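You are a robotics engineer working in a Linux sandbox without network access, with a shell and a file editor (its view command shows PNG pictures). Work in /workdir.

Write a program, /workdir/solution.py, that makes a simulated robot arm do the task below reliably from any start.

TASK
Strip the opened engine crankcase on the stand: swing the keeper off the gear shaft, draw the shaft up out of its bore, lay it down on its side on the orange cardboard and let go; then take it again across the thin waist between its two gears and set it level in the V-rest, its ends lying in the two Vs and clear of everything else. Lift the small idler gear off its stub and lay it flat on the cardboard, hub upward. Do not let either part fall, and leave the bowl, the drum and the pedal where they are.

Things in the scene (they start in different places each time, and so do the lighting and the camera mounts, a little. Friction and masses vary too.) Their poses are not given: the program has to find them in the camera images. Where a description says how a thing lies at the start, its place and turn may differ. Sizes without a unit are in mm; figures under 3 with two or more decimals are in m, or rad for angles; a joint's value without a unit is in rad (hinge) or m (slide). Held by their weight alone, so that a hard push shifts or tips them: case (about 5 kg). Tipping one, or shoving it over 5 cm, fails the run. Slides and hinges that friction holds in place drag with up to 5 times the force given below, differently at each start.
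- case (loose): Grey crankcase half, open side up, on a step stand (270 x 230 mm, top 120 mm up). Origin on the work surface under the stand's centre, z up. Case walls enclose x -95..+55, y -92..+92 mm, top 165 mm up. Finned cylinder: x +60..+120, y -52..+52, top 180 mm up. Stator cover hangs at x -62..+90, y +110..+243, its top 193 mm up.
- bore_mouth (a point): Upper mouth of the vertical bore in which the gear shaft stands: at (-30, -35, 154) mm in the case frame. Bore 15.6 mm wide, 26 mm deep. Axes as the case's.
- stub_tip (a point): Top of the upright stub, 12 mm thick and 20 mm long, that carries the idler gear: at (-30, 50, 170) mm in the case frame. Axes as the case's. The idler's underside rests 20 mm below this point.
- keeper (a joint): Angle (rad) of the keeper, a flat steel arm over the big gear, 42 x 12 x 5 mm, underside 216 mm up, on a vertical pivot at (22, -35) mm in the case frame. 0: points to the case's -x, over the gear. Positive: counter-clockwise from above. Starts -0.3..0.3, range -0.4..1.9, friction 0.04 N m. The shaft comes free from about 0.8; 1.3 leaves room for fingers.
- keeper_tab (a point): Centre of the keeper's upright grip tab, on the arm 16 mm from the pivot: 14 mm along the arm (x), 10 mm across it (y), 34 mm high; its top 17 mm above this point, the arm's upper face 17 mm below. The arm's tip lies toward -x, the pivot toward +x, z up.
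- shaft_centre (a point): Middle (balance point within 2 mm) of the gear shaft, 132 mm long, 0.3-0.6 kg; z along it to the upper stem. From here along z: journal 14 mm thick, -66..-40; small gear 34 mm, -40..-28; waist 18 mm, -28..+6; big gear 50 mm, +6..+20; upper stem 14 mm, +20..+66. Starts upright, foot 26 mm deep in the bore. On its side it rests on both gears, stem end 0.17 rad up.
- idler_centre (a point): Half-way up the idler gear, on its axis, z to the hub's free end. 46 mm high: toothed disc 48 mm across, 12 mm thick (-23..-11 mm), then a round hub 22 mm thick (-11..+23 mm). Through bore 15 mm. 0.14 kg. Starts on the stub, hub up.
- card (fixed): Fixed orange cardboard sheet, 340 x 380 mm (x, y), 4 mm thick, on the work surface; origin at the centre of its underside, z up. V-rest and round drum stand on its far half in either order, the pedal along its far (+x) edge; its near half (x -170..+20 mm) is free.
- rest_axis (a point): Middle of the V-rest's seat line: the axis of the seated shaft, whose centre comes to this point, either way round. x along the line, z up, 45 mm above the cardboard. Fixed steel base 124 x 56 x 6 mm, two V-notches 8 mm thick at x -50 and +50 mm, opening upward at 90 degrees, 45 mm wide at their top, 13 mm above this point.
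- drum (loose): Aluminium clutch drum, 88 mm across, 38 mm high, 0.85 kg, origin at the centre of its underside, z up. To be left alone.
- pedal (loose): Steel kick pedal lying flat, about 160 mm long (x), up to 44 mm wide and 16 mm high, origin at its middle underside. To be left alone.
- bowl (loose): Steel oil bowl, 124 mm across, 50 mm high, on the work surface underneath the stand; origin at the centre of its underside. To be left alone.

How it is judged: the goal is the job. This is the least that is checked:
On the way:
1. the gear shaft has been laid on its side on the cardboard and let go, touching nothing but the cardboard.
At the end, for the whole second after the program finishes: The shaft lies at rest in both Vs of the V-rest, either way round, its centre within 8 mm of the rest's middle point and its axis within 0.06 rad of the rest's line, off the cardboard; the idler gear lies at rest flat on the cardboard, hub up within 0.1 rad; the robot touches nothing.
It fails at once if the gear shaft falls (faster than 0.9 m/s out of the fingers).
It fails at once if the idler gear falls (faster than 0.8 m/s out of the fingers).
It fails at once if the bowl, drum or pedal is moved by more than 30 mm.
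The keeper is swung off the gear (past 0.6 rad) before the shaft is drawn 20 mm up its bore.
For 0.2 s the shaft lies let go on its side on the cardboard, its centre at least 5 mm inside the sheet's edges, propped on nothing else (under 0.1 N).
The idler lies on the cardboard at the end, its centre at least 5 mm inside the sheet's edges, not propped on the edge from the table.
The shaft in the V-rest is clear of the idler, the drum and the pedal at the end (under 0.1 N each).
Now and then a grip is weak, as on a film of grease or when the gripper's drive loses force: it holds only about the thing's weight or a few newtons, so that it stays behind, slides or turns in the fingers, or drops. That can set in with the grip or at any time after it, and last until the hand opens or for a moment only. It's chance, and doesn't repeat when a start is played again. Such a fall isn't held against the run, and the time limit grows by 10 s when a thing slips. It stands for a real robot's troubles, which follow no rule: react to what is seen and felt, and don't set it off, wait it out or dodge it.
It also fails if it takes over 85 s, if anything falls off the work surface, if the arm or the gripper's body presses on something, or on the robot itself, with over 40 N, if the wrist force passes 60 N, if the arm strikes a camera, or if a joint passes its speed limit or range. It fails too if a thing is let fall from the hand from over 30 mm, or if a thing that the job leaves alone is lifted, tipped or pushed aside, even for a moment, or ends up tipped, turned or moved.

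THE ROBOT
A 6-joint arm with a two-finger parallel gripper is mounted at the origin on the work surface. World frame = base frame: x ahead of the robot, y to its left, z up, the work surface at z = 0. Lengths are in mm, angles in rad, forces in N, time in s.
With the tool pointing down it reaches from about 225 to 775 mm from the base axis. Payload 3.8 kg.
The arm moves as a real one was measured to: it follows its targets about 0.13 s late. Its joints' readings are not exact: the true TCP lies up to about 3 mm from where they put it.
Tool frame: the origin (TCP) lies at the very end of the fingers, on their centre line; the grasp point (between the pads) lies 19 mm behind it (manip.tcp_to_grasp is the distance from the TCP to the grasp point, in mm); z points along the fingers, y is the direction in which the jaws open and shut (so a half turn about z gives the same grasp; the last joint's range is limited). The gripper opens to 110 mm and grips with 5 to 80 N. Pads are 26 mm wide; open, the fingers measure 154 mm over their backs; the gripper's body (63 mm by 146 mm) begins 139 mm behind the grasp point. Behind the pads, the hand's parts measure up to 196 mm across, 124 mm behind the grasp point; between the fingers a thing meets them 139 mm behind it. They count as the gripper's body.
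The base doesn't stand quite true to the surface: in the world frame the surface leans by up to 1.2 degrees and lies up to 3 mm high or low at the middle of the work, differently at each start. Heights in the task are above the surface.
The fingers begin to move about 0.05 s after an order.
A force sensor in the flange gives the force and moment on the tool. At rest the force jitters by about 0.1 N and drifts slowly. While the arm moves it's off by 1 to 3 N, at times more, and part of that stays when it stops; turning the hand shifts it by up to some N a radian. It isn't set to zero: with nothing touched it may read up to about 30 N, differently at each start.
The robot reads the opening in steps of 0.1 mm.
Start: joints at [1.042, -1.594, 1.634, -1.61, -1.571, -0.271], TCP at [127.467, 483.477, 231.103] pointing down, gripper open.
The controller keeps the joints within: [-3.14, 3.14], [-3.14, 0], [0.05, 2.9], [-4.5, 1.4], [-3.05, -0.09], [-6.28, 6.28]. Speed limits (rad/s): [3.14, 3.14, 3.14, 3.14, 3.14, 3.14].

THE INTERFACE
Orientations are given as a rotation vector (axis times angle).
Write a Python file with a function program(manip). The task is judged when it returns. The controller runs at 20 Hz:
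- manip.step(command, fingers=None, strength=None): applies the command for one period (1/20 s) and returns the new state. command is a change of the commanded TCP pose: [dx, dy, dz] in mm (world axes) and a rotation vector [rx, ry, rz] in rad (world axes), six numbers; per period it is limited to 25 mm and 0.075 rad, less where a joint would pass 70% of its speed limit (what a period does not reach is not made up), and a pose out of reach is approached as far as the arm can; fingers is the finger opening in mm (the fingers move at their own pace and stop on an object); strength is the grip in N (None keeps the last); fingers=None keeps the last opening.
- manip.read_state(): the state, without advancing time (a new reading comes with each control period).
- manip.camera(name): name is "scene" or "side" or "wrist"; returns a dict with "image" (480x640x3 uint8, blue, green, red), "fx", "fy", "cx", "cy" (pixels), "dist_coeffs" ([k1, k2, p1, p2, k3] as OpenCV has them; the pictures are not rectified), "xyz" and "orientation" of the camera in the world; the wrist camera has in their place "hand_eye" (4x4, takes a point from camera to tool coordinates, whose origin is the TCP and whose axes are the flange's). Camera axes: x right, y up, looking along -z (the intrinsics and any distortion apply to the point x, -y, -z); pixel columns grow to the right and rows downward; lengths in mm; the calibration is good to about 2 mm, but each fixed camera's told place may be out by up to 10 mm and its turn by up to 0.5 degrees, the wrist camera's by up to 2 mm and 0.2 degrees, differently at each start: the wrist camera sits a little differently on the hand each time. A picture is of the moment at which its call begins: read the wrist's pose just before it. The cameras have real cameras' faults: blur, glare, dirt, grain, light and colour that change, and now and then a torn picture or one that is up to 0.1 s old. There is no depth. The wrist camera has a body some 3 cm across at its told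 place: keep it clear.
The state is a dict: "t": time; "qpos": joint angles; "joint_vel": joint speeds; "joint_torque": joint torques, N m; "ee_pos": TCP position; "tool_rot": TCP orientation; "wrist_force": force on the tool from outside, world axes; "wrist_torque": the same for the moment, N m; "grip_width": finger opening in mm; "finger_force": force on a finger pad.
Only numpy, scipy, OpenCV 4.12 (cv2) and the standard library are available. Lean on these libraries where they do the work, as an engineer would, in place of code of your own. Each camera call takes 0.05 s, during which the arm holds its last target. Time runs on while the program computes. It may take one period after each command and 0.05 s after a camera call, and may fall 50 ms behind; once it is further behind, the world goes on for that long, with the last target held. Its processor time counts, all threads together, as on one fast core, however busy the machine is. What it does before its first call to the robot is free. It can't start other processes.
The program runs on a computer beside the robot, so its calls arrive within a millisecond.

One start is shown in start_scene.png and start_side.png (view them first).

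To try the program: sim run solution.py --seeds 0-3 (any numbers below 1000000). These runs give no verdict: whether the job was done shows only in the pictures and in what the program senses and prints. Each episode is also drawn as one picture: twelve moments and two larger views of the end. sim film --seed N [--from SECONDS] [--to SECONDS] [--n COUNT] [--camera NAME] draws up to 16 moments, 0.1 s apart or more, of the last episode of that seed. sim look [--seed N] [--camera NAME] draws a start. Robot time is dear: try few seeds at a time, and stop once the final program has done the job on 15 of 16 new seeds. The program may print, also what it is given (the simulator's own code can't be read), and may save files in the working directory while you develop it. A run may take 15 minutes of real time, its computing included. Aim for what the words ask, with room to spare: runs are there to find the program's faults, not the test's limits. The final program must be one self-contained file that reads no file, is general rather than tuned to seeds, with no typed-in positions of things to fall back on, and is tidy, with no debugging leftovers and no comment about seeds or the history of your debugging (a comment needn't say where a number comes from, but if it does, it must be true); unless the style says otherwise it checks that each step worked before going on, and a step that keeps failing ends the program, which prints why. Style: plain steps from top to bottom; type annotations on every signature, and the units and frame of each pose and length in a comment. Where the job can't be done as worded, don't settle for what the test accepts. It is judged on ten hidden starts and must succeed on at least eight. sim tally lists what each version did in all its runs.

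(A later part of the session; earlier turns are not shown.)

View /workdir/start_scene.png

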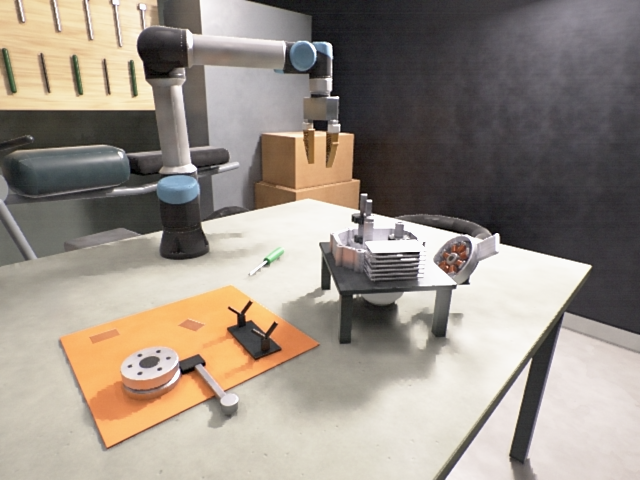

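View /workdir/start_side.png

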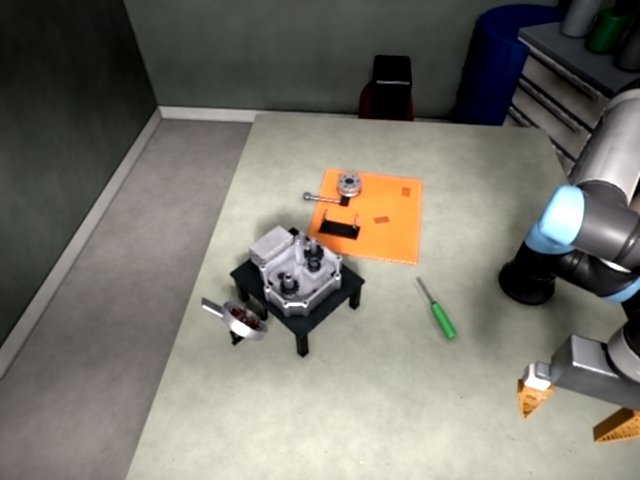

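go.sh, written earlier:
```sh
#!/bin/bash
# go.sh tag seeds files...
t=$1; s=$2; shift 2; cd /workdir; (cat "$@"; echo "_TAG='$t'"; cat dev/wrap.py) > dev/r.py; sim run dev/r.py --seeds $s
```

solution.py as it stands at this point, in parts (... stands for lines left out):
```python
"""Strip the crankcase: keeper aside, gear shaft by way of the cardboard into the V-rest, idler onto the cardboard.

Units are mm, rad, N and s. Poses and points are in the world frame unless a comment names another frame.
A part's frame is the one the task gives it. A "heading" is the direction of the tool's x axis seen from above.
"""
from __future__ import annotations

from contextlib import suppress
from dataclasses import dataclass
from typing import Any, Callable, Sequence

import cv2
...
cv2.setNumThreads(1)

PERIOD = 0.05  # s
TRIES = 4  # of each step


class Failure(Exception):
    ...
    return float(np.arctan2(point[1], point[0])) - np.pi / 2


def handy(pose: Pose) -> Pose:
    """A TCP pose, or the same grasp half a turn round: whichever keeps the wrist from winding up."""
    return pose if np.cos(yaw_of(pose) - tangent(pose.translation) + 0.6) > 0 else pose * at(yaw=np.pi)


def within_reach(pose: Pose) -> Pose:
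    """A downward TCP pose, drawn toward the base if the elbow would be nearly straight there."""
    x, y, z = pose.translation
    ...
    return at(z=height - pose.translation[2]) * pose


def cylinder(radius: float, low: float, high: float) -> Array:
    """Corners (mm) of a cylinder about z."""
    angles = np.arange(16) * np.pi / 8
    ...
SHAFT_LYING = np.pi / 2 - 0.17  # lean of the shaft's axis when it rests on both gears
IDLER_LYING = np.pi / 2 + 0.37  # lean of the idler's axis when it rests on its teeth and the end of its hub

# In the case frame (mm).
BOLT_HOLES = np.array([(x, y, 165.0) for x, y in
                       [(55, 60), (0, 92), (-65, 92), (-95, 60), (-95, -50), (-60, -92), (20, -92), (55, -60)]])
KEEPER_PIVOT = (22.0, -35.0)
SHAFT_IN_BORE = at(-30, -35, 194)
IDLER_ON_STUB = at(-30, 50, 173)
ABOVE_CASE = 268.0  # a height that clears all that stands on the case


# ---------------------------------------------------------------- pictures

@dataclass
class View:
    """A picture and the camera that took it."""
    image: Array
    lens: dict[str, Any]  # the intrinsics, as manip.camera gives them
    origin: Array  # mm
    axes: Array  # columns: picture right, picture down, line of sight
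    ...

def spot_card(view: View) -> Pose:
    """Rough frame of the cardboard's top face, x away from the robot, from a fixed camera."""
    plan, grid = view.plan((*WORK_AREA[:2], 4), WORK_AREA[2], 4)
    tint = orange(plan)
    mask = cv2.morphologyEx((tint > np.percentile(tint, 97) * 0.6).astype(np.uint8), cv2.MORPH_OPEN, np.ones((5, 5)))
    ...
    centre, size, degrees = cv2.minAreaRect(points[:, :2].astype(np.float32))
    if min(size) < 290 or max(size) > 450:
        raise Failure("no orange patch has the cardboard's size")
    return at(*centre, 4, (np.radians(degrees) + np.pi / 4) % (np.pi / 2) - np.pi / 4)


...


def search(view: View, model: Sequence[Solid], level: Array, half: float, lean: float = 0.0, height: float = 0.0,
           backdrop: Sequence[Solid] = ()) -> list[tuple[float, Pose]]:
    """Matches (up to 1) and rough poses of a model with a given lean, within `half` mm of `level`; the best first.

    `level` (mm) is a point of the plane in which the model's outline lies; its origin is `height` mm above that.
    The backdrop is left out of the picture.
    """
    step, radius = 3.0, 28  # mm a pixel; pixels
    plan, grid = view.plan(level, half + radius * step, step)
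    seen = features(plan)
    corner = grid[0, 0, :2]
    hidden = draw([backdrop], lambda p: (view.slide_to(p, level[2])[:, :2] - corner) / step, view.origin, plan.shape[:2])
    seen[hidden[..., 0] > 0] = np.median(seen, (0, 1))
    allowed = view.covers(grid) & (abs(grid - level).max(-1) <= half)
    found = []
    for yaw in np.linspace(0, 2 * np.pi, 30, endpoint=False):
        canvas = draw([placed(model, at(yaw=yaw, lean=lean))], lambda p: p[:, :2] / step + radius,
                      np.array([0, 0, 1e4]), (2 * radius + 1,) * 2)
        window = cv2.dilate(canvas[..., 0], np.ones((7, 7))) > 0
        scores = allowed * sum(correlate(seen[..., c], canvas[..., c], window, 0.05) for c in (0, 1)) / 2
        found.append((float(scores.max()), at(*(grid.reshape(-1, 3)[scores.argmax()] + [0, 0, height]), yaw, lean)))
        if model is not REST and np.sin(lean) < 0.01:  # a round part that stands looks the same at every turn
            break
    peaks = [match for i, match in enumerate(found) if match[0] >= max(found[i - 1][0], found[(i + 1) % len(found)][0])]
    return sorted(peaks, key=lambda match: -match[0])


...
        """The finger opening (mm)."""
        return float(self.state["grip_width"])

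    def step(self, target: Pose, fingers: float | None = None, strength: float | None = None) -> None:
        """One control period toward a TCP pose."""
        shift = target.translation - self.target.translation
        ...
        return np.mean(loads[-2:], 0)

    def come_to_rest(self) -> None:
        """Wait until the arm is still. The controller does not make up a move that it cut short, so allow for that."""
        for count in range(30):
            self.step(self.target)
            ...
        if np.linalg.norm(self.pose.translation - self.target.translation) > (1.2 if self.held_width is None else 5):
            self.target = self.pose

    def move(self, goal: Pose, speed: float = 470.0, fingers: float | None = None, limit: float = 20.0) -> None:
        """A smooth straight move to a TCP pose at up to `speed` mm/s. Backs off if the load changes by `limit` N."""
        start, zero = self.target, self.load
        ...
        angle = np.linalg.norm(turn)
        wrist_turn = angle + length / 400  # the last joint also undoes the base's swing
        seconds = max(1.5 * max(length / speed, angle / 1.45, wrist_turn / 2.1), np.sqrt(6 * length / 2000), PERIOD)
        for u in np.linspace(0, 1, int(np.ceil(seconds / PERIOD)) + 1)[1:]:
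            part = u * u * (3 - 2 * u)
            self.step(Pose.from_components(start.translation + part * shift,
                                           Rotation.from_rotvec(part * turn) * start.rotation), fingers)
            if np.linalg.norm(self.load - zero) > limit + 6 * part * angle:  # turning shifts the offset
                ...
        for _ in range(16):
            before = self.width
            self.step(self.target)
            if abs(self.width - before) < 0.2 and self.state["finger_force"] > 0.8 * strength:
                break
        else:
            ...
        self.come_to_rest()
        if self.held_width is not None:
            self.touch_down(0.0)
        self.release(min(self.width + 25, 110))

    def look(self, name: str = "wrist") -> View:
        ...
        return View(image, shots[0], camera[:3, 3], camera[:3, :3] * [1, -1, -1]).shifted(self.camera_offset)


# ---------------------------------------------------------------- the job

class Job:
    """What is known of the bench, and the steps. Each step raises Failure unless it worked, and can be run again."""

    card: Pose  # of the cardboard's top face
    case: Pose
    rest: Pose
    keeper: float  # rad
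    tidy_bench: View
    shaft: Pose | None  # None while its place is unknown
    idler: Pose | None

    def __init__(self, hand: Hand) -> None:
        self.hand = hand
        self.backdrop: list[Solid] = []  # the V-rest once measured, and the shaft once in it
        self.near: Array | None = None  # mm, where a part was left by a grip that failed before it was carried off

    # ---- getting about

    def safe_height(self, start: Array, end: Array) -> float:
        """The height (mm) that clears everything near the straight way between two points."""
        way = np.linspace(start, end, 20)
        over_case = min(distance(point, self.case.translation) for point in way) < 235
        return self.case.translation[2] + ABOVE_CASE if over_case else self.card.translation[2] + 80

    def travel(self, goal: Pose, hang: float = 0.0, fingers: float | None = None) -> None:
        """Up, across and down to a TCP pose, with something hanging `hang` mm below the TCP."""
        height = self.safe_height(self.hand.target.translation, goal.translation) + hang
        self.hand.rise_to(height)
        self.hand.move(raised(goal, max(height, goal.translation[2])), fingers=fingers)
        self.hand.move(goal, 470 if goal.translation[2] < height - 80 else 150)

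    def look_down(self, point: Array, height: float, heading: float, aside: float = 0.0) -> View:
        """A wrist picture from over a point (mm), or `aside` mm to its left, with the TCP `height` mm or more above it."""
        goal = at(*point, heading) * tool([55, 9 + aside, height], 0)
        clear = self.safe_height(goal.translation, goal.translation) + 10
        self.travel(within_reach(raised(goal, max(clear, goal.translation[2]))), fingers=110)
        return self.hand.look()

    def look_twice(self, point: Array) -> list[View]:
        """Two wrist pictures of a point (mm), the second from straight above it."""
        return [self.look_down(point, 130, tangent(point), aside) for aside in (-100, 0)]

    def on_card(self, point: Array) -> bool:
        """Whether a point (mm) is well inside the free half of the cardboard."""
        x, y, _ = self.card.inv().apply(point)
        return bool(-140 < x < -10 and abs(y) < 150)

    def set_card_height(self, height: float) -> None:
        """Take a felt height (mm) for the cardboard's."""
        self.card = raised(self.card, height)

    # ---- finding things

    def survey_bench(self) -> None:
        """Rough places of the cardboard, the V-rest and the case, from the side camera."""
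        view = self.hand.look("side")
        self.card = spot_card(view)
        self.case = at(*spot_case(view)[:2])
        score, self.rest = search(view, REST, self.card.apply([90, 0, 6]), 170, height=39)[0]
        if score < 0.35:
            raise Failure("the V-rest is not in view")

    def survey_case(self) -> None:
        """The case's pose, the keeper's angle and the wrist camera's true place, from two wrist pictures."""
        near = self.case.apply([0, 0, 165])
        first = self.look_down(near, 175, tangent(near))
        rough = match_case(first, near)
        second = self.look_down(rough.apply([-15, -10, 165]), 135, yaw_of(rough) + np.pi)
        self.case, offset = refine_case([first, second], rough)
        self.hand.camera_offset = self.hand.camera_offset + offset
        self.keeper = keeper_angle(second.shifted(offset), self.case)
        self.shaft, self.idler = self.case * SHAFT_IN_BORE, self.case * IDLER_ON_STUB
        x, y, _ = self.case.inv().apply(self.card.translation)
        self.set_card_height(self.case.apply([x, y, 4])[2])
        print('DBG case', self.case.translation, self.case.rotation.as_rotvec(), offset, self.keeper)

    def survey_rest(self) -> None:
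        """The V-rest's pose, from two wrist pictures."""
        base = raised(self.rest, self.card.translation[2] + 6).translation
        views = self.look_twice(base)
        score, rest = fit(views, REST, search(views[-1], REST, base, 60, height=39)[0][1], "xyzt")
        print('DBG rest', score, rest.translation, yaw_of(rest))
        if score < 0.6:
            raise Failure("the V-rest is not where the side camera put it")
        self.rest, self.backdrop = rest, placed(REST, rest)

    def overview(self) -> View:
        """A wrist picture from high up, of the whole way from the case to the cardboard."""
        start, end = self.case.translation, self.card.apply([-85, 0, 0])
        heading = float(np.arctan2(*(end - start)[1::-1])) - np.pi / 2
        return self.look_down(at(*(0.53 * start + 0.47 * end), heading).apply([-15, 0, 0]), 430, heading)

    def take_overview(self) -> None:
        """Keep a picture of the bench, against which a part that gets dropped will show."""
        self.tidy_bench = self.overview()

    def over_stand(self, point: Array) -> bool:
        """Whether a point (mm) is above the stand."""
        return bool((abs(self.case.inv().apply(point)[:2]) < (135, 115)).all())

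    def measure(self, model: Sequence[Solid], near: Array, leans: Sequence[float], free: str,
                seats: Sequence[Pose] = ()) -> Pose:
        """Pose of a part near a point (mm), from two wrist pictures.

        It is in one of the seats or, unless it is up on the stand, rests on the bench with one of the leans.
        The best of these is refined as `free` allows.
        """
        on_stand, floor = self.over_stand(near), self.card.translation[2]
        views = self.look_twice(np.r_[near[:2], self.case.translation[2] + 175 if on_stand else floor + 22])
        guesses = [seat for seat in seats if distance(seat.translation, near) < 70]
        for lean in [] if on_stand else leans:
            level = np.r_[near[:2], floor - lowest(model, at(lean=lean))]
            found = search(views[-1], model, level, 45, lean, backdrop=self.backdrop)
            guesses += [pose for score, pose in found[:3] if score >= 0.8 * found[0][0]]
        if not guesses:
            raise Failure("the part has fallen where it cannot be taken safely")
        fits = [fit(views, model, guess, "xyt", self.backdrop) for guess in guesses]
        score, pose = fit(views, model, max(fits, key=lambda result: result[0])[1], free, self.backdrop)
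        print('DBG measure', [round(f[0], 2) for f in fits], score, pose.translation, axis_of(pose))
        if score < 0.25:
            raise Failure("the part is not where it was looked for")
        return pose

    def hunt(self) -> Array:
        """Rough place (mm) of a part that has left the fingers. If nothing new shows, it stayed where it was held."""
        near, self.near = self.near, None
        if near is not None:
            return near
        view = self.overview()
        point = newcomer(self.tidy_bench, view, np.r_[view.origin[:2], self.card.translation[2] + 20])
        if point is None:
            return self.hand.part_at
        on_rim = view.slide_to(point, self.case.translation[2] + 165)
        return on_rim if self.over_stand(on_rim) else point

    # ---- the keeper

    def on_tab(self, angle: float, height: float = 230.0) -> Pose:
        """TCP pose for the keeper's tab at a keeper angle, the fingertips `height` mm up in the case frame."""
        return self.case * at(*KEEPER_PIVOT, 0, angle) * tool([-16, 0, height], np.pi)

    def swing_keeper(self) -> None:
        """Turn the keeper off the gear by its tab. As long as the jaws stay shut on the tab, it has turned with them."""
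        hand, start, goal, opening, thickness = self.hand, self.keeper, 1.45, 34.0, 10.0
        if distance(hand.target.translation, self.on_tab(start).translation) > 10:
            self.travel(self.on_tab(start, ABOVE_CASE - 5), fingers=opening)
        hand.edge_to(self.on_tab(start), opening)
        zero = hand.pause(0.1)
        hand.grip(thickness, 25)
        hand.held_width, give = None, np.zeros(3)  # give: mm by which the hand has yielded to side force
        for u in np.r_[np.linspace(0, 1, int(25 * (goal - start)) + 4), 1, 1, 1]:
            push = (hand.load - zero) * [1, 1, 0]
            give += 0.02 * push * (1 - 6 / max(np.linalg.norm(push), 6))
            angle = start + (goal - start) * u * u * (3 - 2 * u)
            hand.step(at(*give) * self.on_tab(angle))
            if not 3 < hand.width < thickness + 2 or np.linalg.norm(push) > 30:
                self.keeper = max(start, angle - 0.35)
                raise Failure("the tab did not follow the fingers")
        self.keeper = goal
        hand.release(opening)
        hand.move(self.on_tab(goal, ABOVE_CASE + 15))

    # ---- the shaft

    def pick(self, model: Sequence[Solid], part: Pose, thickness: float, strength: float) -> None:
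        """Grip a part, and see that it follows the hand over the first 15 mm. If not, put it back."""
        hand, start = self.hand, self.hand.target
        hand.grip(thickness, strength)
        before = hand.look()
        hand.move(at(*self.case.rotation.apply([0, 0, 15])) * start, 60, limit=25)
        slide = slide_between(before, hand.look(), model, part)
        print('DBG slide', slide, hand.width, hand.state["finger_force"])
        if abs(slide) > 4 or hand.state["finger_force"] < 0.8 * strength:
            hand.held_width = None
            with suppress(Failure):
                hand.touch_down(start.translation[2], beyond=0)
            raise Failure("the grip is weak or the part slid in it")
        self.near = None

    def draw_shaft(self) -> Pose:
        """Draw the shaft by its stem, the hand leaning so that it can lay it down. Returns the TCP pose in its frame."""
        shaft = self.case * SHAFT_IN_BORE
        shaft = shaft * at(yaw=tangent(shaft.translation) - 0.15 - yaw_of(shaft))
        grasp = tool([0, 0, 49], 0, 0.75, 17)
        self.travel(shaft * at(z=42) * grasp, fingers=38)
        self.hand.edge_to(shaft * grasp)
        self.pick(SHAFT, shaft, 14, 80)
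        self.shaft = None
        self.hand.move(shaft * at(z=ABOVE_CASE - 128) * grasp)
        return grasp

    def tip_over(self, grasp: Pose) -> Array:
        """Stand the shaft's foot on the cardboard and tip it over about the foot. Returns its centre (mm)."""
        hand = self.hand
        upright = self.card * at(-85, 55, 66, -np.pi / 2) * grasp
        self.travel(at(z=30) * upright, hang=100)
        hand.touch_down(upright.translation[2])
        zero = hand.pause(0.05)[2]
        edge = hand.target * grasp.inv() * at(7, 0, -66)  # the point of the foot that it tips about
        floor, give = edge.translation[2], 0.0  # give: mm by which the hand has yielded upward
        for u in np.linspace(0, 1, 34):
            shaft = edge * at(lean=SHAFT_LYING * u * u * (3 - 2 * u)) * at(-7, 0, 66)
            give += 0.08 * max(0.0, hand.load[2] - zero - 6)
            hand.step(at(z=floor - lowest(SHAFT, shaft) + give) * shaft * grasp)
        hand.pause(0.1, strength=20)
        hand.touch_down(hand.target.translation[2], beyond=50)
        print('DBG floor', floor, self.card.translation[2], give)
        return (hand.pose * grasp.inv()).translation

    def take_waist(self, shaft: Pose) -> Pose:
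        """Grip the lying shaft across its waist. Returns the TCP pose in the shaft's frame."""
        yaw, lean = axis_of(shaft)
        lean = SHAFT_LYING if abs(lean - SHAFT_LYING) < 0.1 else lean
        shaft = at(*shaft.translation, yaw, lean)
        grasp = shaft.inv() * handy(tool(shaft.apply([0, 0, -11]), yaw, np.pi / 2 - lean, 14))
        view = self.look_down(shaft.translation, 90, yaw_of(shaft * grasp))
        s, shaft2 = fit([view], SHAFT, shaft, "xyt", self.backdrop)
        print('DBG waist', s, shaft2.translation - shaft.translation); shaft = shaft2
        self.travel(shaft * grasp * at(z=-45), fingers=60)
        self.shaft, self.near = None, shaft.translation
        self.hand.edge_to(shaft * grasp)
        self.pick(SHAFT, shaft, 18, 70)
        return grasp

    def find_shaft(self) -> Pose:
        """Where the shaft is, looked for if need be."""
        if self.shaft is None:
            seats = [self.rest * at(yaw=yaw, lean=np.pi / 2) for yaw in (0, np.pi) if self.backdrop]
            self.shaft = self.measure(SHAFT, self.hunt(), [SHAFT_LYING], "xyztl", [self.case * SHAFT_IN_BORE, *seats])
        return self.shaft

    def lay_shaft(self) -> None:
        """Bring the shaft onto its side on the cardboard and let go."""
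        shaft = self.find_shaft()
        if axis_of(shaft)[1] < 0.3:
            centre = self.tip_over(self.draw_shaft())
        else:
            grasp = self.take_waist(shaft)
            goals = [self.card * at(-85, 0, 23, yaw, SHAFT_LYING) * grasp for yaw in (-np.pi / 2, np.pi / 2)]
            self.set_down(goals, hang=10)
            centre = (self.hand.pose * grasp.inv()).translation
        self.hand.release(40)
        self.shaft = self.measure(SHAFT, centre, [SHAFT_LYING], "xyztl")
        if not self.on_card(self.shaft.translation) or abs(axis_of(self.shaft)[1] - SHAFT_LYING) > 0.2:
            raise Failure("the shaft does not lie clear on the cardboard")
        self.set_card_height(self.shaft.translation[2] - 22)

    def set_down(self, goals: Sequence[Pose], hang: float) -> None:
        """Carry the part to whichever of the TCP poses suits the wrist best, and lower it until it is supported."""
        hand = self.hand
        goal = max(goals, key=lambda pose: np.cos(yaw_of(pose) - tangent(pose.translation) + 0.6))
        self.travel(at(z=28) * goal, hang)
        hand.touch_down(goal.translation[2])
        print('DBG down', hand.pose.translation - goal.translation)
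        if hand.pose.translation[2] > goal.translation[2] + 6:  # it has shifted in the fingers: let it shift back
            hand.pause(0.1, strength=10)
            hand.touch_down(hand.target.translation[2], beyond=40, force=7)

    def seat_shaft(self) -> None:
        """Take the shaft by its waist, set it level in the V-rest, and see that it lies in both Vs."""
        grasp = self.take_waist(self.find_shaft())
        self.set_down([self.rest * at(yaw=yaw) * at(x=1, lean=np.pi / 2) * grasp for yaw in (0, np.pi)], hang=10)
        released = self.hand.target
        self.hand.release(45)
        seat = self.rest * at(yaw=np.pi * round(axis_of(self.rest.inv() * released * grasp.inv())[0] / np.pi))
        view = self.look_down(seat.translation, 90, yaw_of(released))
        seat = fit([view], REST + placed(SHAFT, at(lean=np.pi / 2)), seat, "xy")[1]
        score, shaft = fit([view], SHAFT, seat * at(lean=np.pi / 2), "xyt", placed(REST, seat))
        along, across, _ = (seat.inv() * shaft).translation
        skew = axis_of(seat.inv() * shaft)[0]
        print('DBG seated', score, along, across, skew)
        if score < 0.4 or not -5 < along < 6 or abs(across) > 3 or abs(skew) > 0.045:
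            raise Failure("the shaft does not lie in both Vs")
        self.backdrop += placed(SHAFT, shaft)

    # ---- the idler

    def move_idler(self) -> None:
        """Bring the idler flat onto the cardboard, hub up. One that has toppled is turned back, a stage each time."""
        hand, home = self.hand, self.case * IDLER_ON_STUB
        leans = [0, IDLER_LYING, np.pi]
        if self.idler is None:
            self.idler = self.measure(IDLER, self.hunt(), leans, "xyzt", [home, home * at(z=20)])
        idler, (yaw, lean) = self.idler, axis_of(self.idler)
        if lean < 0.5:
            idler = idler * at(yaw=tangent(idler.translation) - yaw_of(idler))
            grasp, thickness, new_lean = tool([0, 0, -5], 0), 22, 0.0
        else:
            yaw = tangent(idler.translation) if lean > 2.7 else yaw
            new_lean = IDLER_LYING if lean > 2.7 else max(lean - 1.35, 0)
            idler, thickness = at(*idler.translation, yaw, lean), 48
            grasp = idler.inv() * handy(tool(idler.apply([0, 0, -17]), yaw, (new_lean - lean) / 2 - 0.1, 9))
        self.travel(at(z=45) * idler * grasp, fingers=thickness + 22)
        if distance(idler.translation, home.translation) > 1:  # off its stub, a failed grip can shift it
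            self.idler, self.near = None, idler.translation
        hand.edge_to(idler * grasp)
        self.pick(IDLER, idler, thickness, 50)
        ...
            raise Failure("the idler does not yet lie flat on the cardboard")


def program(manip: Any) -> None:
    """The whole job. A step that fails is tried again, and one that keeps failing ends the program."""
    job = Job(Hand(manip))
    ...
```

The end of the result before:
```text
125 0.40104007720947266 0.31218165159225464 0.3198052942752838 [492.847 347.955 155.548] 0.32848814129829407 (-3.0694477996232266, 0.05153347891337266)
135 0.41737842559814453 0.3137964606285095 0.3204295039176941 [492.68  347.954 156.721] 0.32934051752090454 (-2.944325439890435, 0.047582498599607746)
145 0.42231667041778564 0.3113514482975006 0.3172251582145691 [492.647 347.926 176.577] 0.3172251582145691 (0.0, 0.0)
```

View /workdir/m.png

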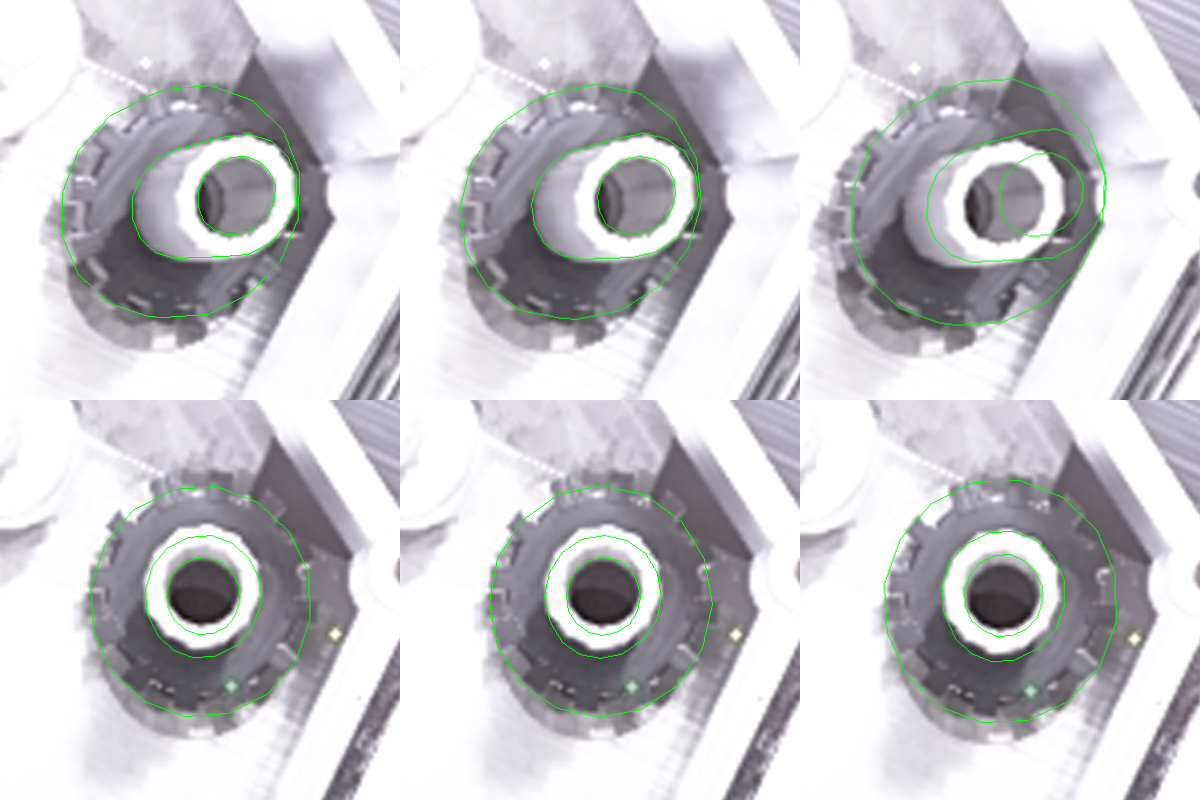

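```bash
cd /workdir; cp solution.py dev/v1.py; python3 - <<'E'
exec(open('dev/ed.py').read())
import re
s=open('solution.py').read()
s=sub(s,'''        s, shaft2 = fit([view], SHAFT, shaft, "xyt", self.backdrop)
        print('DBG waist', s, shaft2.translation - shaft.translation); shaft = shaft2
''','''        shaft = fit([view], SHAFT, shaft, "xyt", self.backdrop)[1]
''')
s=re.sub(r"\n *print\('DBG.*","",s)
s=sub(s,'''           backdrop: Sequence[Solid] = ()) -> list[tuple[float, Pose]]:''','''           backdrop: Sequence[Solid] = (), turns: int = 30) -> list[tuple[float, Pose]]:''')
s=sub(s,"np.linspace(0, 2 * np.pi, 30, endpoint=False)","np.linspace(0, 2 * np.pi, turns, endpoint=False)")
s=cut(s,"        if model is not REST and","    peaks = [match","")
s=cut(s,"    peaks = [match","    return sorted(peaks","    peaks = [match for i, match in enumerate(found) if match[0] >= max(found[i - 1][0], found[(i + 1) % turns][0])]\n")
s=sub(s,"    The backdrop is left out of the picture.","    It is tried at `turns` turns about the vertical. The backdrop is left out of the picture.")
s=sub(s,'''    hidden = draw([backdrop], lambda p: (view.slide_to(p, level[2])[:, :2] - corner) / step, view.origin, plan.shape[:2])''','''    hidden = draw([backdrop], lambda p: (view.slide_to(p, level[2])[:, :2] - corner) / step, view.origin,
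                  plan.shape[:2])''')
i=s.index("# ---------------------------------------------------------------- the job")
s=s[:i]+'''# ---------------------------------------------------------------- the job

class Job:
    """What is known of the bench, and the steps. Each step raises Failure unless it worked, and can be run again."""

    card: Pose  # of the cardboard's top face
    case: Pose
    rest: Pose
    keeper: float  # rad
    shaft: Pose | None  # None while its place is unknown
    idler: Pose | None
    tidy_bench: View  # an overview taken while nothing lies astray

    def __init__(self, hand: Hand) -> None:
        self.hand = hand
        self.backdrop: list[Solid] = []  # the V-rest once measured, and the shaft once in it
        self.near: Array | None = None  # mm, where a part was left by a grip that failed before it was carried off
        self.sidesteps = cycle((0.0, -60.0, 60.0))  # mm, so that each try at the case has its glare elsewhere

    # ---- getting about

    def safe_height(self, start: Array, end: Array) -> float:
        """The height (mm) that clears everything near the straight way between two points (mm)."""
        over_case = min(distance(point, self.case.translation) for point in np.linspace(start, end, 20)) < 235
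        return self.case.translation[2] + ABOVE_CASE if over_case else self.card.translation[2] + ABOVE_CARD

    def travel(self, goal: Pose, hang: float = 0.0, fingers: float | None = None) -> None:
        """Up, across and down to a TCP pose, with something hanging `hang` mm below the TCP."""
        height = self.safe_height(self.hand.target.translation, goal.translation) + hang
        self.hand.rise_to(height)
        self.hand.move(raised(goal, max(height, goal.translation[2])), fingers=fingers)
        self.hand.move(goal, TOP_SPEED if goal.translation[2] < height - 80 else 150)

    def over_stand(self, point: Array) -> bool:
        """Whether a point (mm) is above the stand."""
        return bool((abs(self.case.inv().apply(point)[:2]) < STAND_HALF).all())

    def on_card(self, point: Array) -> bool:
        """Whether a point (mm) is well inside the free half of the cardboard."""
        x, y, _ = self.card.inv().apply(point)
        return bool(-140 < x < -10 and abs(y) < 150)

    # ---- looking

    def look_down(self, point: Array, height: float, heading: float, aside: float = 0.0) -> View:
        """A wrist picture from over a point (mm), or `aside` mm to its left, the TCP at least `height` mm above it."""
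        goal = at(*point, heading) * tool([55, 9 + aside, height], 0)  # this puts the camera, not the TCP, over it
        clear = self.safe_height(goal.translation, goal.translation) + 10
        self.travel(within_reach(raised(goal, max(clear, goal.translation[2]))), fingers=OPEN)
        return self.hand.look()

    def look_twice(self, point: Array) -> list[View]:
        """Two wrist pictures of a point (mm), the second from straight above it."""
        return [self.look_down(point, 130, tangent(point), aside) for aside in (-100, 0)]

    def overview(self) -> View:
        """A wrist picture from high up, of the whole way from the case to the cardboard."""
        start, end = self.case.translation, self.card.apply([FREE_X, 0, 0])
        heading = float(np.arctan2(*(end - start)[1::-1])) - np.pi / 2
        return self.look_down(at(*(0.53 * start + 0.47 * end), heading).apply([-15, 0, 0]), 430, heading)

    def measure(self, model: Sequence[Solid], near: Array, leans: Sequence[float], free: str,
                seats: Sequence[Pose] = ()) -> Pose:
        """Pose of a part near a point (mm), from two wrist pictures.

        It is in one of the seats or rests with one of the leans. The best of these is refined as `free` allows.
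        """
        floor = self.card.translation[2]
        if self.over_stand(near):  # in the case's clutter, only a part that stands upright can be told for sure
            floor, leans = self.case.translation[2] + CASE_FLOOR, [lean for lean in leans if lean == 0]
        views = self.look_twice(np.r_[near[:2], floor + 22])
        guesses = [seat for seat in seats if distance(seat.translation, near) < 70]
        for lean in leans:
            level = np.r_[near[:2], floor - lowest(model, at(lean=lean))]
            turns = 30 if np.sin(lean) > 0.01 else 1
            found = search(views[-1], model, level, 45, lean, backdrop=self.backdrop, turns=turns)
            guesses += [pose for score, pose in found[:3] if score >= 0.8 * found[0][0]]
        if guesses:
            fits = [fit(views, model, guess, "xyt", self.backdrop) for guess in guesses]
            score, pose = fit(views, model, max(fits, key=lambda result: result[0])[1], free, self.backdrop)
            if score > 0.25:
                return pose
        raise Failure("the part is not to be seen in a pose in which it can be taken")

    def hunt(self) -> Array:
        """Rough place (mm) of a part that has left the fingers. If nothing new shows, it stayed where it was held."""
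        near, self.near = self.near, None
        if near is not None:
            return near
        view = self.overview()
        point = newcomer(self.tidy_bench, view, np.r_[view.origin[:2], self.card.translation[2] + 20])
        if point is None:
            return self.hand.part_at
        on_rim = view.slide_to(point, self.case.translation[2] + RIM)
        return on_rim if self.over_stand(on_rim) else point

    def find_shaft(self) -> Pose:
        """The shaft's pose, looked for if need be."""
        if self.shaft is None:
            in_rest = [self.rest * at(yaw=yaw, lean=np.pi / 2) for yaw in (0, np.pi) if self.backdrop]
            self.shaft = self.measure(SHAFT, self.hunt(), [SHAFT_LYING], "xyztl", [self.case * SHAFT_IN_BORE, *in_rest])
        return self.shaft

    # ---- handling

    def pick(self, model: Sequence[Solid], part: Pose, thickness: float, strength: float) -> None:
        """Grip a part `thickness` mm thick, and see that it follows the hand up for 15 mm. If not, put it back."""
        hand, start = self.hand, self.hand.target
        hand.grip(thickness, strength)
        before = hand.look()
        hand.move(at(*self.case.rotation.apply([0, 0, 15])) * start, 60, limit=25)
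        if abs(slide_between(before, hand.look(), model, part)) > 4 or not hand.presses_with(strength):
            hand.held_width = None
            with suppress(Failure):
                hand.touch_down(start.translation[2], beyond=0)
            raise Failure("the grip is weak or the part slid in it")
        self.near = None

    def set_down(self, goals: Sequence[Pose], hang: float) -> None:
        """Carry the part to whichever of the TCP poses suits the wrist best, and lower it until it is supported."""
        hand, goal = self.hand, handiest(goals)
        self.travel(at(z=28) * goal, hang)
        hand.touch_down(goal.translation[2])
        if hand.pose.translation[2] > goal.translation[2] + 6:  # it has shifted in the fingers: let it shift back
            hand.pause(0.1, strength=10)
            hand.touch_down(hand.target.translation[2], beyond=40, force=7)

    def draw_shaft(self) -> Pose:
        """Draw the shaft by its stem, the hand leaning so that it can lay it down; returns the grasp (shaft frame)."""
        shaft = self.case * SHAFT_IN_BORE
        shaft = shaft * at(yaw=tangent(shaft.translation) - 0.15 - yaw_of(shaft))
        grasp = tool([0, 0, 49], 0, pitch=0.75, depth=17)  # TCP in the shaft's frame
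        self.travel(shaft * at(z=42) * grasp, fingers=38)
        self.hand.edge_to(shaft * grasp)
        self.pick(SHAFT, shaft, thickness=14, strength=80)
        self.shaft = None
        self.hand.move(shaft * at(z=ABOVE_CASE - lowest(SHAFT, SHAFT_IN_BORE)) * grasp)
        return grasp

    def tip_over(self, grasp: Pose) -> None:
        """Stand the shaft's foot on the cardboard and tip it over about the foot. `grasp`: TCP in the shaft's frame."""
        hand = self.hand
        upright = self.card * at(FREE_X, 55, 66, -np.pi / 2) * grasp  # TCP; the shaft will lie along the card's y
        self.travel(at(z=30) * upright, hang=100)
        hand.touch_down(upright.translation[2])
        zero = hand.pause(PERIOD)[2]
        foot = at(7, 0, -66)  # shaft frame: the edge of the foot that it tips about
        pivot, give = hand.target * grasp.inv() * foot, 0.0  # give: mm by which the hand has yielded upward
        for part in ease(33):
            shaft = pivot * at(lean=SHAFT_LYING * part) * foot.inv()
            give += 0.08 * max(0.0, hand.load[2] - zero - 6)
            hand.step(at(z=pivot.translation[2] - lowest(SHAFT, shaft) + give) * shaft * grasp)
        hand.pause(0.1, strength=20)  # light enough for the shaft to turn until both gears bear
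        hand.touch_down(hand.target.translation[2], beyond=50)

    def take_waist(self, shaft: Pose) -> Pose:
        """Grip the lying shaft across its waist; returns the grasp (TCP in the shaft's frame)."""
        yaw, lean = axis_of(shaft)
        lean = SHAFT_LYING if abs(lean - SHAFT_LYING) < 0.1 else lean
        shaft = at(*shaft.translation, yaw, lean)
        grasp = shaft.inv() * handy(tool(shaft.apply([0, 0, -11]), yaw, pitch=np.pi / 2 - lean, depth=14))
        view = self.look_down(shaft.translation, 90, yaw_of(shaft * grasp))  # a last look, as the hand will come
        shaft = fit([view], SHAFT, shaft, "xyt", self.backdrop)[1]
        self.travel(shaft * grasp * at(z=-45), fingers=60)
        self.shaft, self.near = None, shaft.translation
        self.hand.edge_to(shaft * grasp)
        self.pick(SHAFT, shaft, thickness=18, strength=70)
        return grasp

    def on_tab(self, angle: float, height: float = 230.0) -> Pose:
        """TCP pose for the keeper's tab at a keeper angle, the fingertips `height` mm up in the case frame."""
        return self.case * at(*KEEPER_PIVOT, 0, angle) * tool([-16, 0, height], np.pi)

    # ---- the steps, in order

    def survey_bench(self) -> None:
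        """Rough places of the cardboard, the V-rest and the case, from the side camera."""
        view = self.hand.look("side")
        self.card = spot_card(view)
        self.case = at(*spot_case(view)[:2])
        far_half = self.card.apply([90, 0, REST_BASE])
        score, self.rest = search(view, REST, far_half, 170, height=REST_AXIS - REST_BASE)[0]
        if score < 0.35:
            raise Failure("the V-rest is not in view")

    def survey_case(self) -> None:
        """The case's pose, the keeper's angle and the wrist camera's true place, from two wrist pictures."""
        near, aside = self.case.apply([0, 0, RIM]), next(self.sidesteps)
        first = self.look_down(near, 175, tangent(near), aside)
        rough = match_case(first, near)
        second = self.look_down(rough.apply([-15, -10, RIM]), 135, yaw_of(rough) + np.pi, aside)
        self.case, offset = refine_case([first, second], rough)
        self.hand.camera_offset = offset
        self.keeper = keeper_angle(second.shifted(offset), self.case)
        self.shaft, self.idler = self.case * SHAFT_IN_BORE, self.case * IDLER_ON_STUB
        x, y, _ = self.case.inv().apply(self.card.translation)  # the case's lean is the work surface's
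        self.card = raised(self.card, self.case.apply([x, y, CARD_THICKNESS])[2])

    def take_overview(self) -> None:
        """Keep a picture of the bench, against which a part that gets dropped will show."""
        self.tidy_bench = self.overview()

    def swing_keeper(self) -> None:
        """Turn the keeper off the gear by its tab. While the jaws stay shut on the tab, it has turned with them."""
        hand, start, goal = self.hand, self.keeper, 1.45
        opening, thickness = 34.0, 10.0  # mm
        if distance(hand.target.translation, self.on_tab(start).translation) > 10:
            self.travel(self.on_tab(start, ABOVE_CASE - 5), fingers=opening)
        hand.edge_to(self.on_tab(start), opening)
        zero = hand.pause(0.1)
        hand.grip(thickness, strength=25)
        hand.held_width = None  # the tab is not carried, so there is nothing to set down after a mishap
        give = np.zeros(3)  # mm by which the hand has yielded to side force
        for part in [*ease(int(25 * (goal - start)) + 3), 1, 1, 1]:
            push = (hand.load - zero) * [1, 1, 0]
            give += 0.02 * push * (1 - 6 / max(np.linalg.norm(push), 6))
            angle = start + (goal - start) * part
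            hand.step(at(*give) * self.on_tab(angle))
            if not 3 < hand.width < thickness + 2 or np.linalg.norm(push) > 30:
                self.keeper = max(start, angle - 0.35)  # the arm lags its target, and the tab the fingers
                raise Failure("the tab did not follow the fingers")
        self.keeper = goal
        hand.release(opening)
        hand.move(self.on_tab(goal, ABOVE_CASE + 15))

    def lay_shaft(self) -> None:
        """Bring the shaft onto its side on the cardboard, let go, and see that it lies there."""
        shaft, axis_height = self.find_shaft(), -lowest(SHAFT, at(lean=SHAFT_LYING))  # mm over the cardboard
        if axis_of(shaft)[1] < 0.3:
            grasp = self.draw_shaft()
            self.tip_over(grasp)
        else:
            grasp = self.take_waist(shaft)
            self.set_down([self.card * at(FREE_X, 0, axis_height, yaw, SHAFT_LYING) * grasp
                           for yaw in (-np.pi / 2, np.pi / 2)], hang=10)
        self.hand.release(40)
        self.shaft = self.measure(SHAFT, (self.hand.pose * grasp.inv()).translation, [SHAFT_LYING], "xyztl")
        if not self.on_card(self.shaft.translation) or abs(axis_of(self.shaft)[1] - SHAFT_LYING) > 0.2:
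            raise Failure("the shaft does not lie clear on the cardboard")
        self.card = raised(self.card, self.shaft.translation[2] - axis_height)

    def survey_rest(self) -> None:
        """The V-rest's pose, from two wrist pictures."""
        base = raised(self.rest, self.card.translation[2] + REST_BASE).translation
        views = self.look_twice(base)
        _, rough = search(views[-1], REST, base, 60, height=REST_AXIS - REST_BASE)[0]
        score, rest = fit(views, REST, rough, "xyzt")
        if score < 0.6:
            raise Failure("the V-rest is not where the side camera put it")
        self.rest, self.backdrop = rest, placed(REST, rest)

    def seat_shaft(self) -> None:
        """Take the shaft by its waist, set it level in the V-rest, and see that it lies in both Vs."""
        grasp = self.take_waist(self.find_shaft())
        level = at(lean=np.pi / 2)  # the seated shaft in the rest's frame, stem toward +x
        rest = max((self.rest, self.rest * at(yaw=np.pi)), key=lambda frame: handiness(frame * level * grasp))
        self.set_down([rest * at(x=1) * level * grasp], hang=10)  # 1 mm over, as the small gear is the closer to its V
        self.hand.release(45)
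        view = self.look_down(rest.translation, 90, yaw_of(self.hand.target))
        rest = fit([view], REST + placed(SHAFT, level), rest, "xy")[1]
        score, shaft = fit([view], SHAFT, rest * level, "xyt", placed(REST, rest))
        along, across, _ = (rest.inv() * shaft).translation
        skew = axis_of(rest.inv() * shaft)[0]
        if score < 0.4 or not -5 < along < 6 or abs(across) > 3 or abs(skew) > 0.045:
            raise Failure("the shaft does not lie in both Vs")
        print(f"The shaft is seated {along:+.1f} mm along and {across:+.1f} mm across the rest, {skew:+.3f} rad askew.")
        self.backdrop += placed(SHAFT, shaft)

    def move_idler(self) -> None:
        """Bring the idler flat onto the cardboard, hub up. One that has toppled is turned back, a stage each time."""
        hand, home, leans = self.hand, self.case * IDLER_ON_STUB, [0, IDLER_LYING, np.pi]
        if self.idler is None:
            self.idler = self.measure(IDLER, self.hunt(), leans, "xyzt", [home, home * at(z=20)])
        idler, (yaw, lean) = self.idler, axis_of(self.idler)
        if lean < 0.5:  # hub up: by the hub, from above. The grasp is the TCP in the idler's frame.
            idler = idler * at(yaw=tangent(idler.translation) - yaw_of(idler))
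            grasp, thickness, new_lean = tool([0, 0, -5], 0), 22, 0.0
        else:  # across the teeth: from hub down onto its side, or from its side so far up that it settles flat
            yaw, new_lean = (tangent(idler.translation), IDLER_LYING) if lean > 2.7 else (yaw, lean - 1.35)
            idler, thickness = at(*idler.translation, yaw, lean), 48
            grasp = idler.inv() * handy(tool(idler.apply([0, 0, -17]), yaw, (new_lean - lean) / 2 - 0.1, depth=9))
        self.travel(at(z=45) * idler * grasp, fingers=thickness + 18)
        if distance(idler.translation, home.translation) > 1:  # off its stub, a failed grip can shift it
            self.idler, self.near = None, idler.translation
        hand.edge_to(idler * grasp)
        self.pick(IDLER, idler, thickness, strength=50)
        self.idler = None
        spot = self.card.apply([FREE_X, 30, -lowest(IDLER, at(lean=new_lean))])
        self.set_down([at(*spot, tangent(spot) + turn, new_lean) * grasp for turn in (0, np.pi)], hang=20)
        hand.release(thickness + 22)
        self.idler = self.measure(IDLER, spot, leans, "xyzt")
        lift = lowest(IDLER, self.idler) - self.card.translation[2]  # mm
        if axis_of(self.idler)[1] > 0.3 or abs(lift) > 12 or not self.on_card(self.idler.translation):
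            raise Failure("the idler does not yet lie flat on the cardboard")


'''+s[s.index("def program("):]
s=sub(s,"from typing import","from itertools import cycle\nfrom typing import")
s=cut(s,"def handy(","def within_reach",'''def handiness(pose: Pose) -> float:
    """1 for a TCP pose in the middle of the range of headings that the wrist works in, -1 for half a turn from it."""
    return float(np.cos(yaw_of(pose) - tangent(pose.translation) + 0.6))


def handy(pose: Pose) -> Pose:
    """A TCP pose, or the same grasp half a turn round: whichever keeps the wrist from winding up."""
    return max((pose, pose * at(yaw=np.pi)), key=handiness)


''')
s=sub(s,"handiest(goals)","max(goals, key=handiness)")
s=sub(s,"def cylinder(",'''def ease(count: int) -> Array:
    """`count` steps from 0 to 1 that start and end gently. The largest is 1.5 times the mean."""
    u = np.arange(1, count + 1) / count
    return u * u * (3 - 2 * u)


def cylinder(''')
s=sub(s,'''        for u in np.linspace(0, 1, int(np.ceil(seconds / PERIOD)) + 1)[1:]:
            part = u * u * (3 - 2 * u)
''','''        for part in ease(int(np.ceil(seconds / PERIOD))):
''')
s=sub(s,"speed: float = 470.0","speed: float = TOP_SPEED")
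s=sub(s,"TRIES = 4  # of each step\n","TOP_SPEED = 470.0  # mm/s\nOPEN = 110.0  # mm, the fingers' widest\nTRIES = 4  # of each step\n")
s=sub(s,"min(self.width + 25, 110)","min(self.width + 25, OPEN)")
s=sub(s,'self.state["finger_force"] > 0.8 * strength:','self.presses_with(strength):')
s=sub(s,"    def step(self, target",'''    def presses_with(self, strength: float) -> bool:
        """Whether the fingers press with about the force (N) that was ordered."""
        return bool(self.state["finger_force"] > 0.8 * strength)

    def step(self, target''')
s=cut(s,"# In the case frame (mm).","# ---------------------------------------------------------------- pictures",'''# In the case frame (mm).
STAND_HALF = (135.0, 115.0)
CASE_FLOOR, RIM, ABOVE_CASE = 132.0, 165.0, 268.0  # heights; the last clears all that stands on the case
BOLT_HOLES = np.array([(x, y, RIM) for x, y in
                       [(55, 60), (0, 92), (-65, 92), (-95, 60), (-95, -50), (-60, -92), (20, -92), (55, -60)]])
KEEPER_PIVOT = (22.0, -35.0)
SHAFT_IN_BORE = at(-30, -35, 194)
IDLER_ON_STUB = at(-30, 50, 173)

# In the frame of the cardboard's top face (mm).
CARD_THICKNESS = 4.0
FREE_X = -85.0  # the middle of its free half
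REST_BASE, REST_AXIS, ABOVE_CARD = 6.0, 45.0, 80.0  # heights; the last clears all that stands on the cardboard


''')
s=sub(s,"(*WORK_AREA[:2], 4), WORK_AREA[2], 4)","(*WORK_AREA[:2], CARD_THICKNESS), WORK_AREA[2], 4)")
s=sub(s,"return at(*centre, 4, (","return at(*centre, CARD_THICKNESS, (")
s=sub(s,"""Wait until the arm is still. The controller does not make up a move that it cut short, so allow for that.""","""Wait until the arm is still. If the controller cut a move short, go on from where the arm really is.""")
s=sub(s,'''A part's frame is the one the task gives it. A "heading" is the direction of the tool's x axis seen from above.''','''A part's frame is the one the task gives it. A "heading" is the direction of the tool's x axis seen from above, and a
"lean" the angle of a part's z axis from the vertical. The steps are listed in program(), at the end.''')
open('solution.py','w').write(s)
E
awk 'length>120{print FILENAME": "FNR": "length}' solution.py; grep -n DBG solution.py; wc -l solution.py; sed -n '/the arm$/,/the job$/p' solution.py; rm dev/d/[ijk]_*; dev/go.sh m 100-103 solution.py
```

```text
solution.py: 412: 121
885 solution.py
# ---------------------------------------------------------------- the arm

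class Hand:
    """The arm, gripper and cameras. Every move watches the wrist force and the grip."""

    def __init__(self, manip: Any) -> None:
        self.manip = manip
        self.state = manip.read_state()
        self.target = self.pose
        self.camera_offset = np.zeros(2)  # mm, right and down in the wrist camera's picture
        self.held_width: float | None = None  # mm, while a part is in the fingers
        self.part_at = self.target.translation  # mm, where the fingers last held a part

    @property
    def pose(self) -> Pose:
        """The measured TCP pose."""
        return Pose.from_components(self.state["ee_pos"], Rotation.from_rotvec(self.state["tool_rot"]))

    @property
    def load(self) -> Array:
        """The force (N) on the tool. It has an unknown offset, so only its changes mean anything."""
        return np.asarray(self.state["wrist_force"])

    @property
    def width(self) -> float:
        """The finger opening (mm)."""
        return float(self.state["grip_width"])

    def presses_with(self, strength: float) -> bool:
        """Whether the fingers press with about the force (N) that was ordered."""
        return bool(self.state["finger_force"] > 0.8 * strength)

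    def step(self, target: Pose, fingers: float | None = None, strength: float | None = None) -> None:
        """One control period toward a TCP pose."""
        shift = target.translation - self.target.translation
        turn = (target.rotation * self.target.rotation.inv()).as_rotvec()
        self.state = self.manip.step(np.r_[shift, turn], fingers, strength)
        self.target = target
        if self.held_width is not None:
            self.part_at = np.array(self.state["ee_pos"])
            if self.width < 0.4 * self.held_width:
                self.held_width = None
                raise Failure("the part slipped out of the fingers")

    def pause(self, seconds: float, fingers: float | None = None, strength: float | None = None) -> Array:
        """Stay put; returns the load (N) at the end."""
        loads = []
        for _ in range(round(seconds / PERIOD)):
            self.step(self.target, fingers, strength)
            loads.append(self.load)
        return np.mean(loads[-2:], 0)

    def come_to_rest(self) -> None:
        """Wait until the arm is still. If the controller cut a move short, go on from where the arm really is."""
        for count in range(30):
            self.step(self.target)
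            if count >= 4 and abs(self.state["joint_vel"]).max() < 0.02:
                break
        if np.linalg.norm(self.pose.translation - self.target.translation) > (1.2 if self.held_width is None else 5):
            self.target = self.pose

    def move(self, goal: Pose, speed: float = TOP_SPEED, fingers: float | None = None, limit: float = 20.0) -> None:
        """A smooth straight move to a TCP pose at up to `speed` mm/s. Backs off if the load changes by `limit` N."""
        start, zero = self.target, self.load
        shift = goal.translation - start.translation
        turn = (goal.rotation * start.rotation.inv()).as_rotvec()
        length = np.linalg.norm(shift)
        angle = np.linalg.norm(turn)
        wrist_turn = angle + length / 400  # the last joint also undoes the base's swing
        seconds = max(1.5 * max(length / speed, angle / 1.45, wrist_turn / 2.1), np.sqrt(6 * length / 2000), PERIOD)
        for part in ease(int(np.ceil(seconds / PERIOD))):
            self.step(Pose.from_components(start.translation + part * shift,
                                           Rotation.from_rotvec(part * turn) * start.rotation), fingers)
            if np.linalg.norm(self.load - zero) > limit + 6 * part * angle:  # turning shifts the offset
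                back = self.pose.translation - 4 * shift / max(length, 4) - self.target.translation
                count = int(np.linalg.norm(back) / 24) + 1
                for _ in range(count):
                    self.step(at(*back / count) * self.target)
                raise Failure("the hand met something on its way")

    def edge_to(self, goal: Pose, fingers: float | None = None) -> None:
        """A slow move among things, stopped by a light touch."""
        self.pause(0.15, fingers)
        self.move(goal, 70, limit=9)

    def rise_to(self, height: float) -> None:
        """Go straight up to a TCP height (mm), unless already above it."""
        if height > self.target.translation[2] + 1:
            self.move(raised(self.target, height))

    def touch_down(self, expected: float, beyond: float = 20.0, force: float = 3.5) -> None:
        """Creep down until the load has grown by `force` N, most slowly near the `expected` TCP height (mm)."""
        zero, touches = self.pause(0.25)[2], 0
        while (gap := self.target.translation[2] - expected) > -beyond:
            self.step(at(z=-1.6 if gap > 6 else -0.75) * self.target)
            if self.load[2] - zero > force:
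                self.step(raised(self.target, self.pose.translation[2]))
                touches += 1
                if self.pause(0.15)[2] - zero > force / 2 or touches == 3:  # a single jolt may be noise
                    return
        raise Failure("nothing was felt where the part should have touched down")

    def grip(self, thickness: float, strength: float) -> None:
        """Close on something `thickness` mm thick. The pads give by up to 8 mm."""
        self.pause(0.15)
        self.part_at = self.target.translation
        self.step(self.target, 0, strength)
        for _ in range(16):
            before = self.width
            self.step(self.target)
            if abs(self.width - before) < 0.2 and self.presses_with(strength):
                break
        else:
            raise Failure("the grip is weak")
        if not max(thickness - 10, 3) < self.width < thickness + 2:
            raise Failure(f"the fingers closed to {self.width:.1f} mm on something {thickness:.0f} mm thick")
        self.held_width = self.width

    def release(self, opening: float) -> None:
        """Ease the grip, then open to `opening` mm."""
        self.held_width = None
        self.pause(0.1, strength=8)
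        self.pause(0.3, opening)

    def empty(self) -> None:
        """After a mishap: set down whatever is still held, and open."""
        self.come_to_rest()
        if self.held_width is not None:
            self.touch_down(0.0)
        self.release(min(self.width + 25, OPEN))

    def look(self, name: str = "wrist") -> View:
        """The median of three pictures from a camera, taken once the arm is still."""
        self.come_to_rest()
        shots = [self.manip.camera(name) for _ in range(3)]
        self.state = self.manip.read_state()
        a, b, c = (shot["image"] for shot in shots)
        image = np.maximum(np.minimum(a, b), np.minimum(np.maximum(a, b), c))
        if name != "wrist":
            axes = Rotation.from_rotvec(shots[0]["orientation"]).as_matrix()
            return View(image, shots[0], np.asarray(shots[0]["xyz"]), axes * [1, -1, -1])
        camera = self.pose.as_matrix() @ shots[0]["hand_eye"]
        return View(image, shots[0], camera[:3, 3], camera[:3, :3] * [1, -1, -1]).shifted(self.camera_offset)


# ---------------------------------------------------------------- the job
seed 100: ran (56.67 s, 1.77 s of it while the program computed)
  peaks (forces smoothed over 0.04 s; joint_speed as a share of its limit): {'wrist_N': 15.36, 'joint_speed': 0.5}
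  printed:
    39.9 The shaft is seated -0.1 mm along and -0.0 mm across the rest, +0.010 rad askew.
    55.4 Done: the shaft is in the V-rest and the idler on the cardboard.
    log m_2018
seed 101: ran (56.6 s, 1.95 s of it while the program computed)
  peaks (forces smoothed over 0.04 s; joint_speed as a share of its limit): {'wrist_N': 17.03, 'joint_speed': 0.53}
  printed:
    39.6 The shaft is seated +0.5 mm along and -0.5 mm across the rest, +0.004 rad askew.
    55.3 Done: the shaft is in the V-rest and the idler on the cardboard.
    log m_9755
seed 102: ran (56.47 s, 1.67 s of it while the program computed)
  peaks (forces smoothed over 0.04 s; joint_speed as a share of its limit): {'wrist_N': 24.87, 'joint_speed': 0.52}
  printed:
    39.6 The shaft is seated -0.0 mm along and -0.5 mm across the rest, +0.002 rad askew.
    55.2 Done: the shaft is in the V-rest and the idler on the cardboard.
    log m_1379
seed 103: ran (56.81 s, 1.76 s of it while the program computed)
  peaks (forces smoothed over 0.04 s; joint_speed as a share of its limit): {'wrist_N': 14.14, 'joint_speed': 0.47}
  printed:
    39.7 The shaft is seated +1.3 mm along and -0.8 mm across the rest, -0.001 rad askew.
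    55.5 Done: the shaft is in the V-rest and the idler on the cardboard.
    log m_8053
seed 100 drawn, picture: /workdir/pics/film_40_100.png
seed 101 drawn, picture: /workdir/pics/film_40_101.png
seed 102 drawn, picture: /workdir/pics/film_40_102.png
seed 103 drawn, picture: /workdir/pics/film_40_103.png
4 run
```

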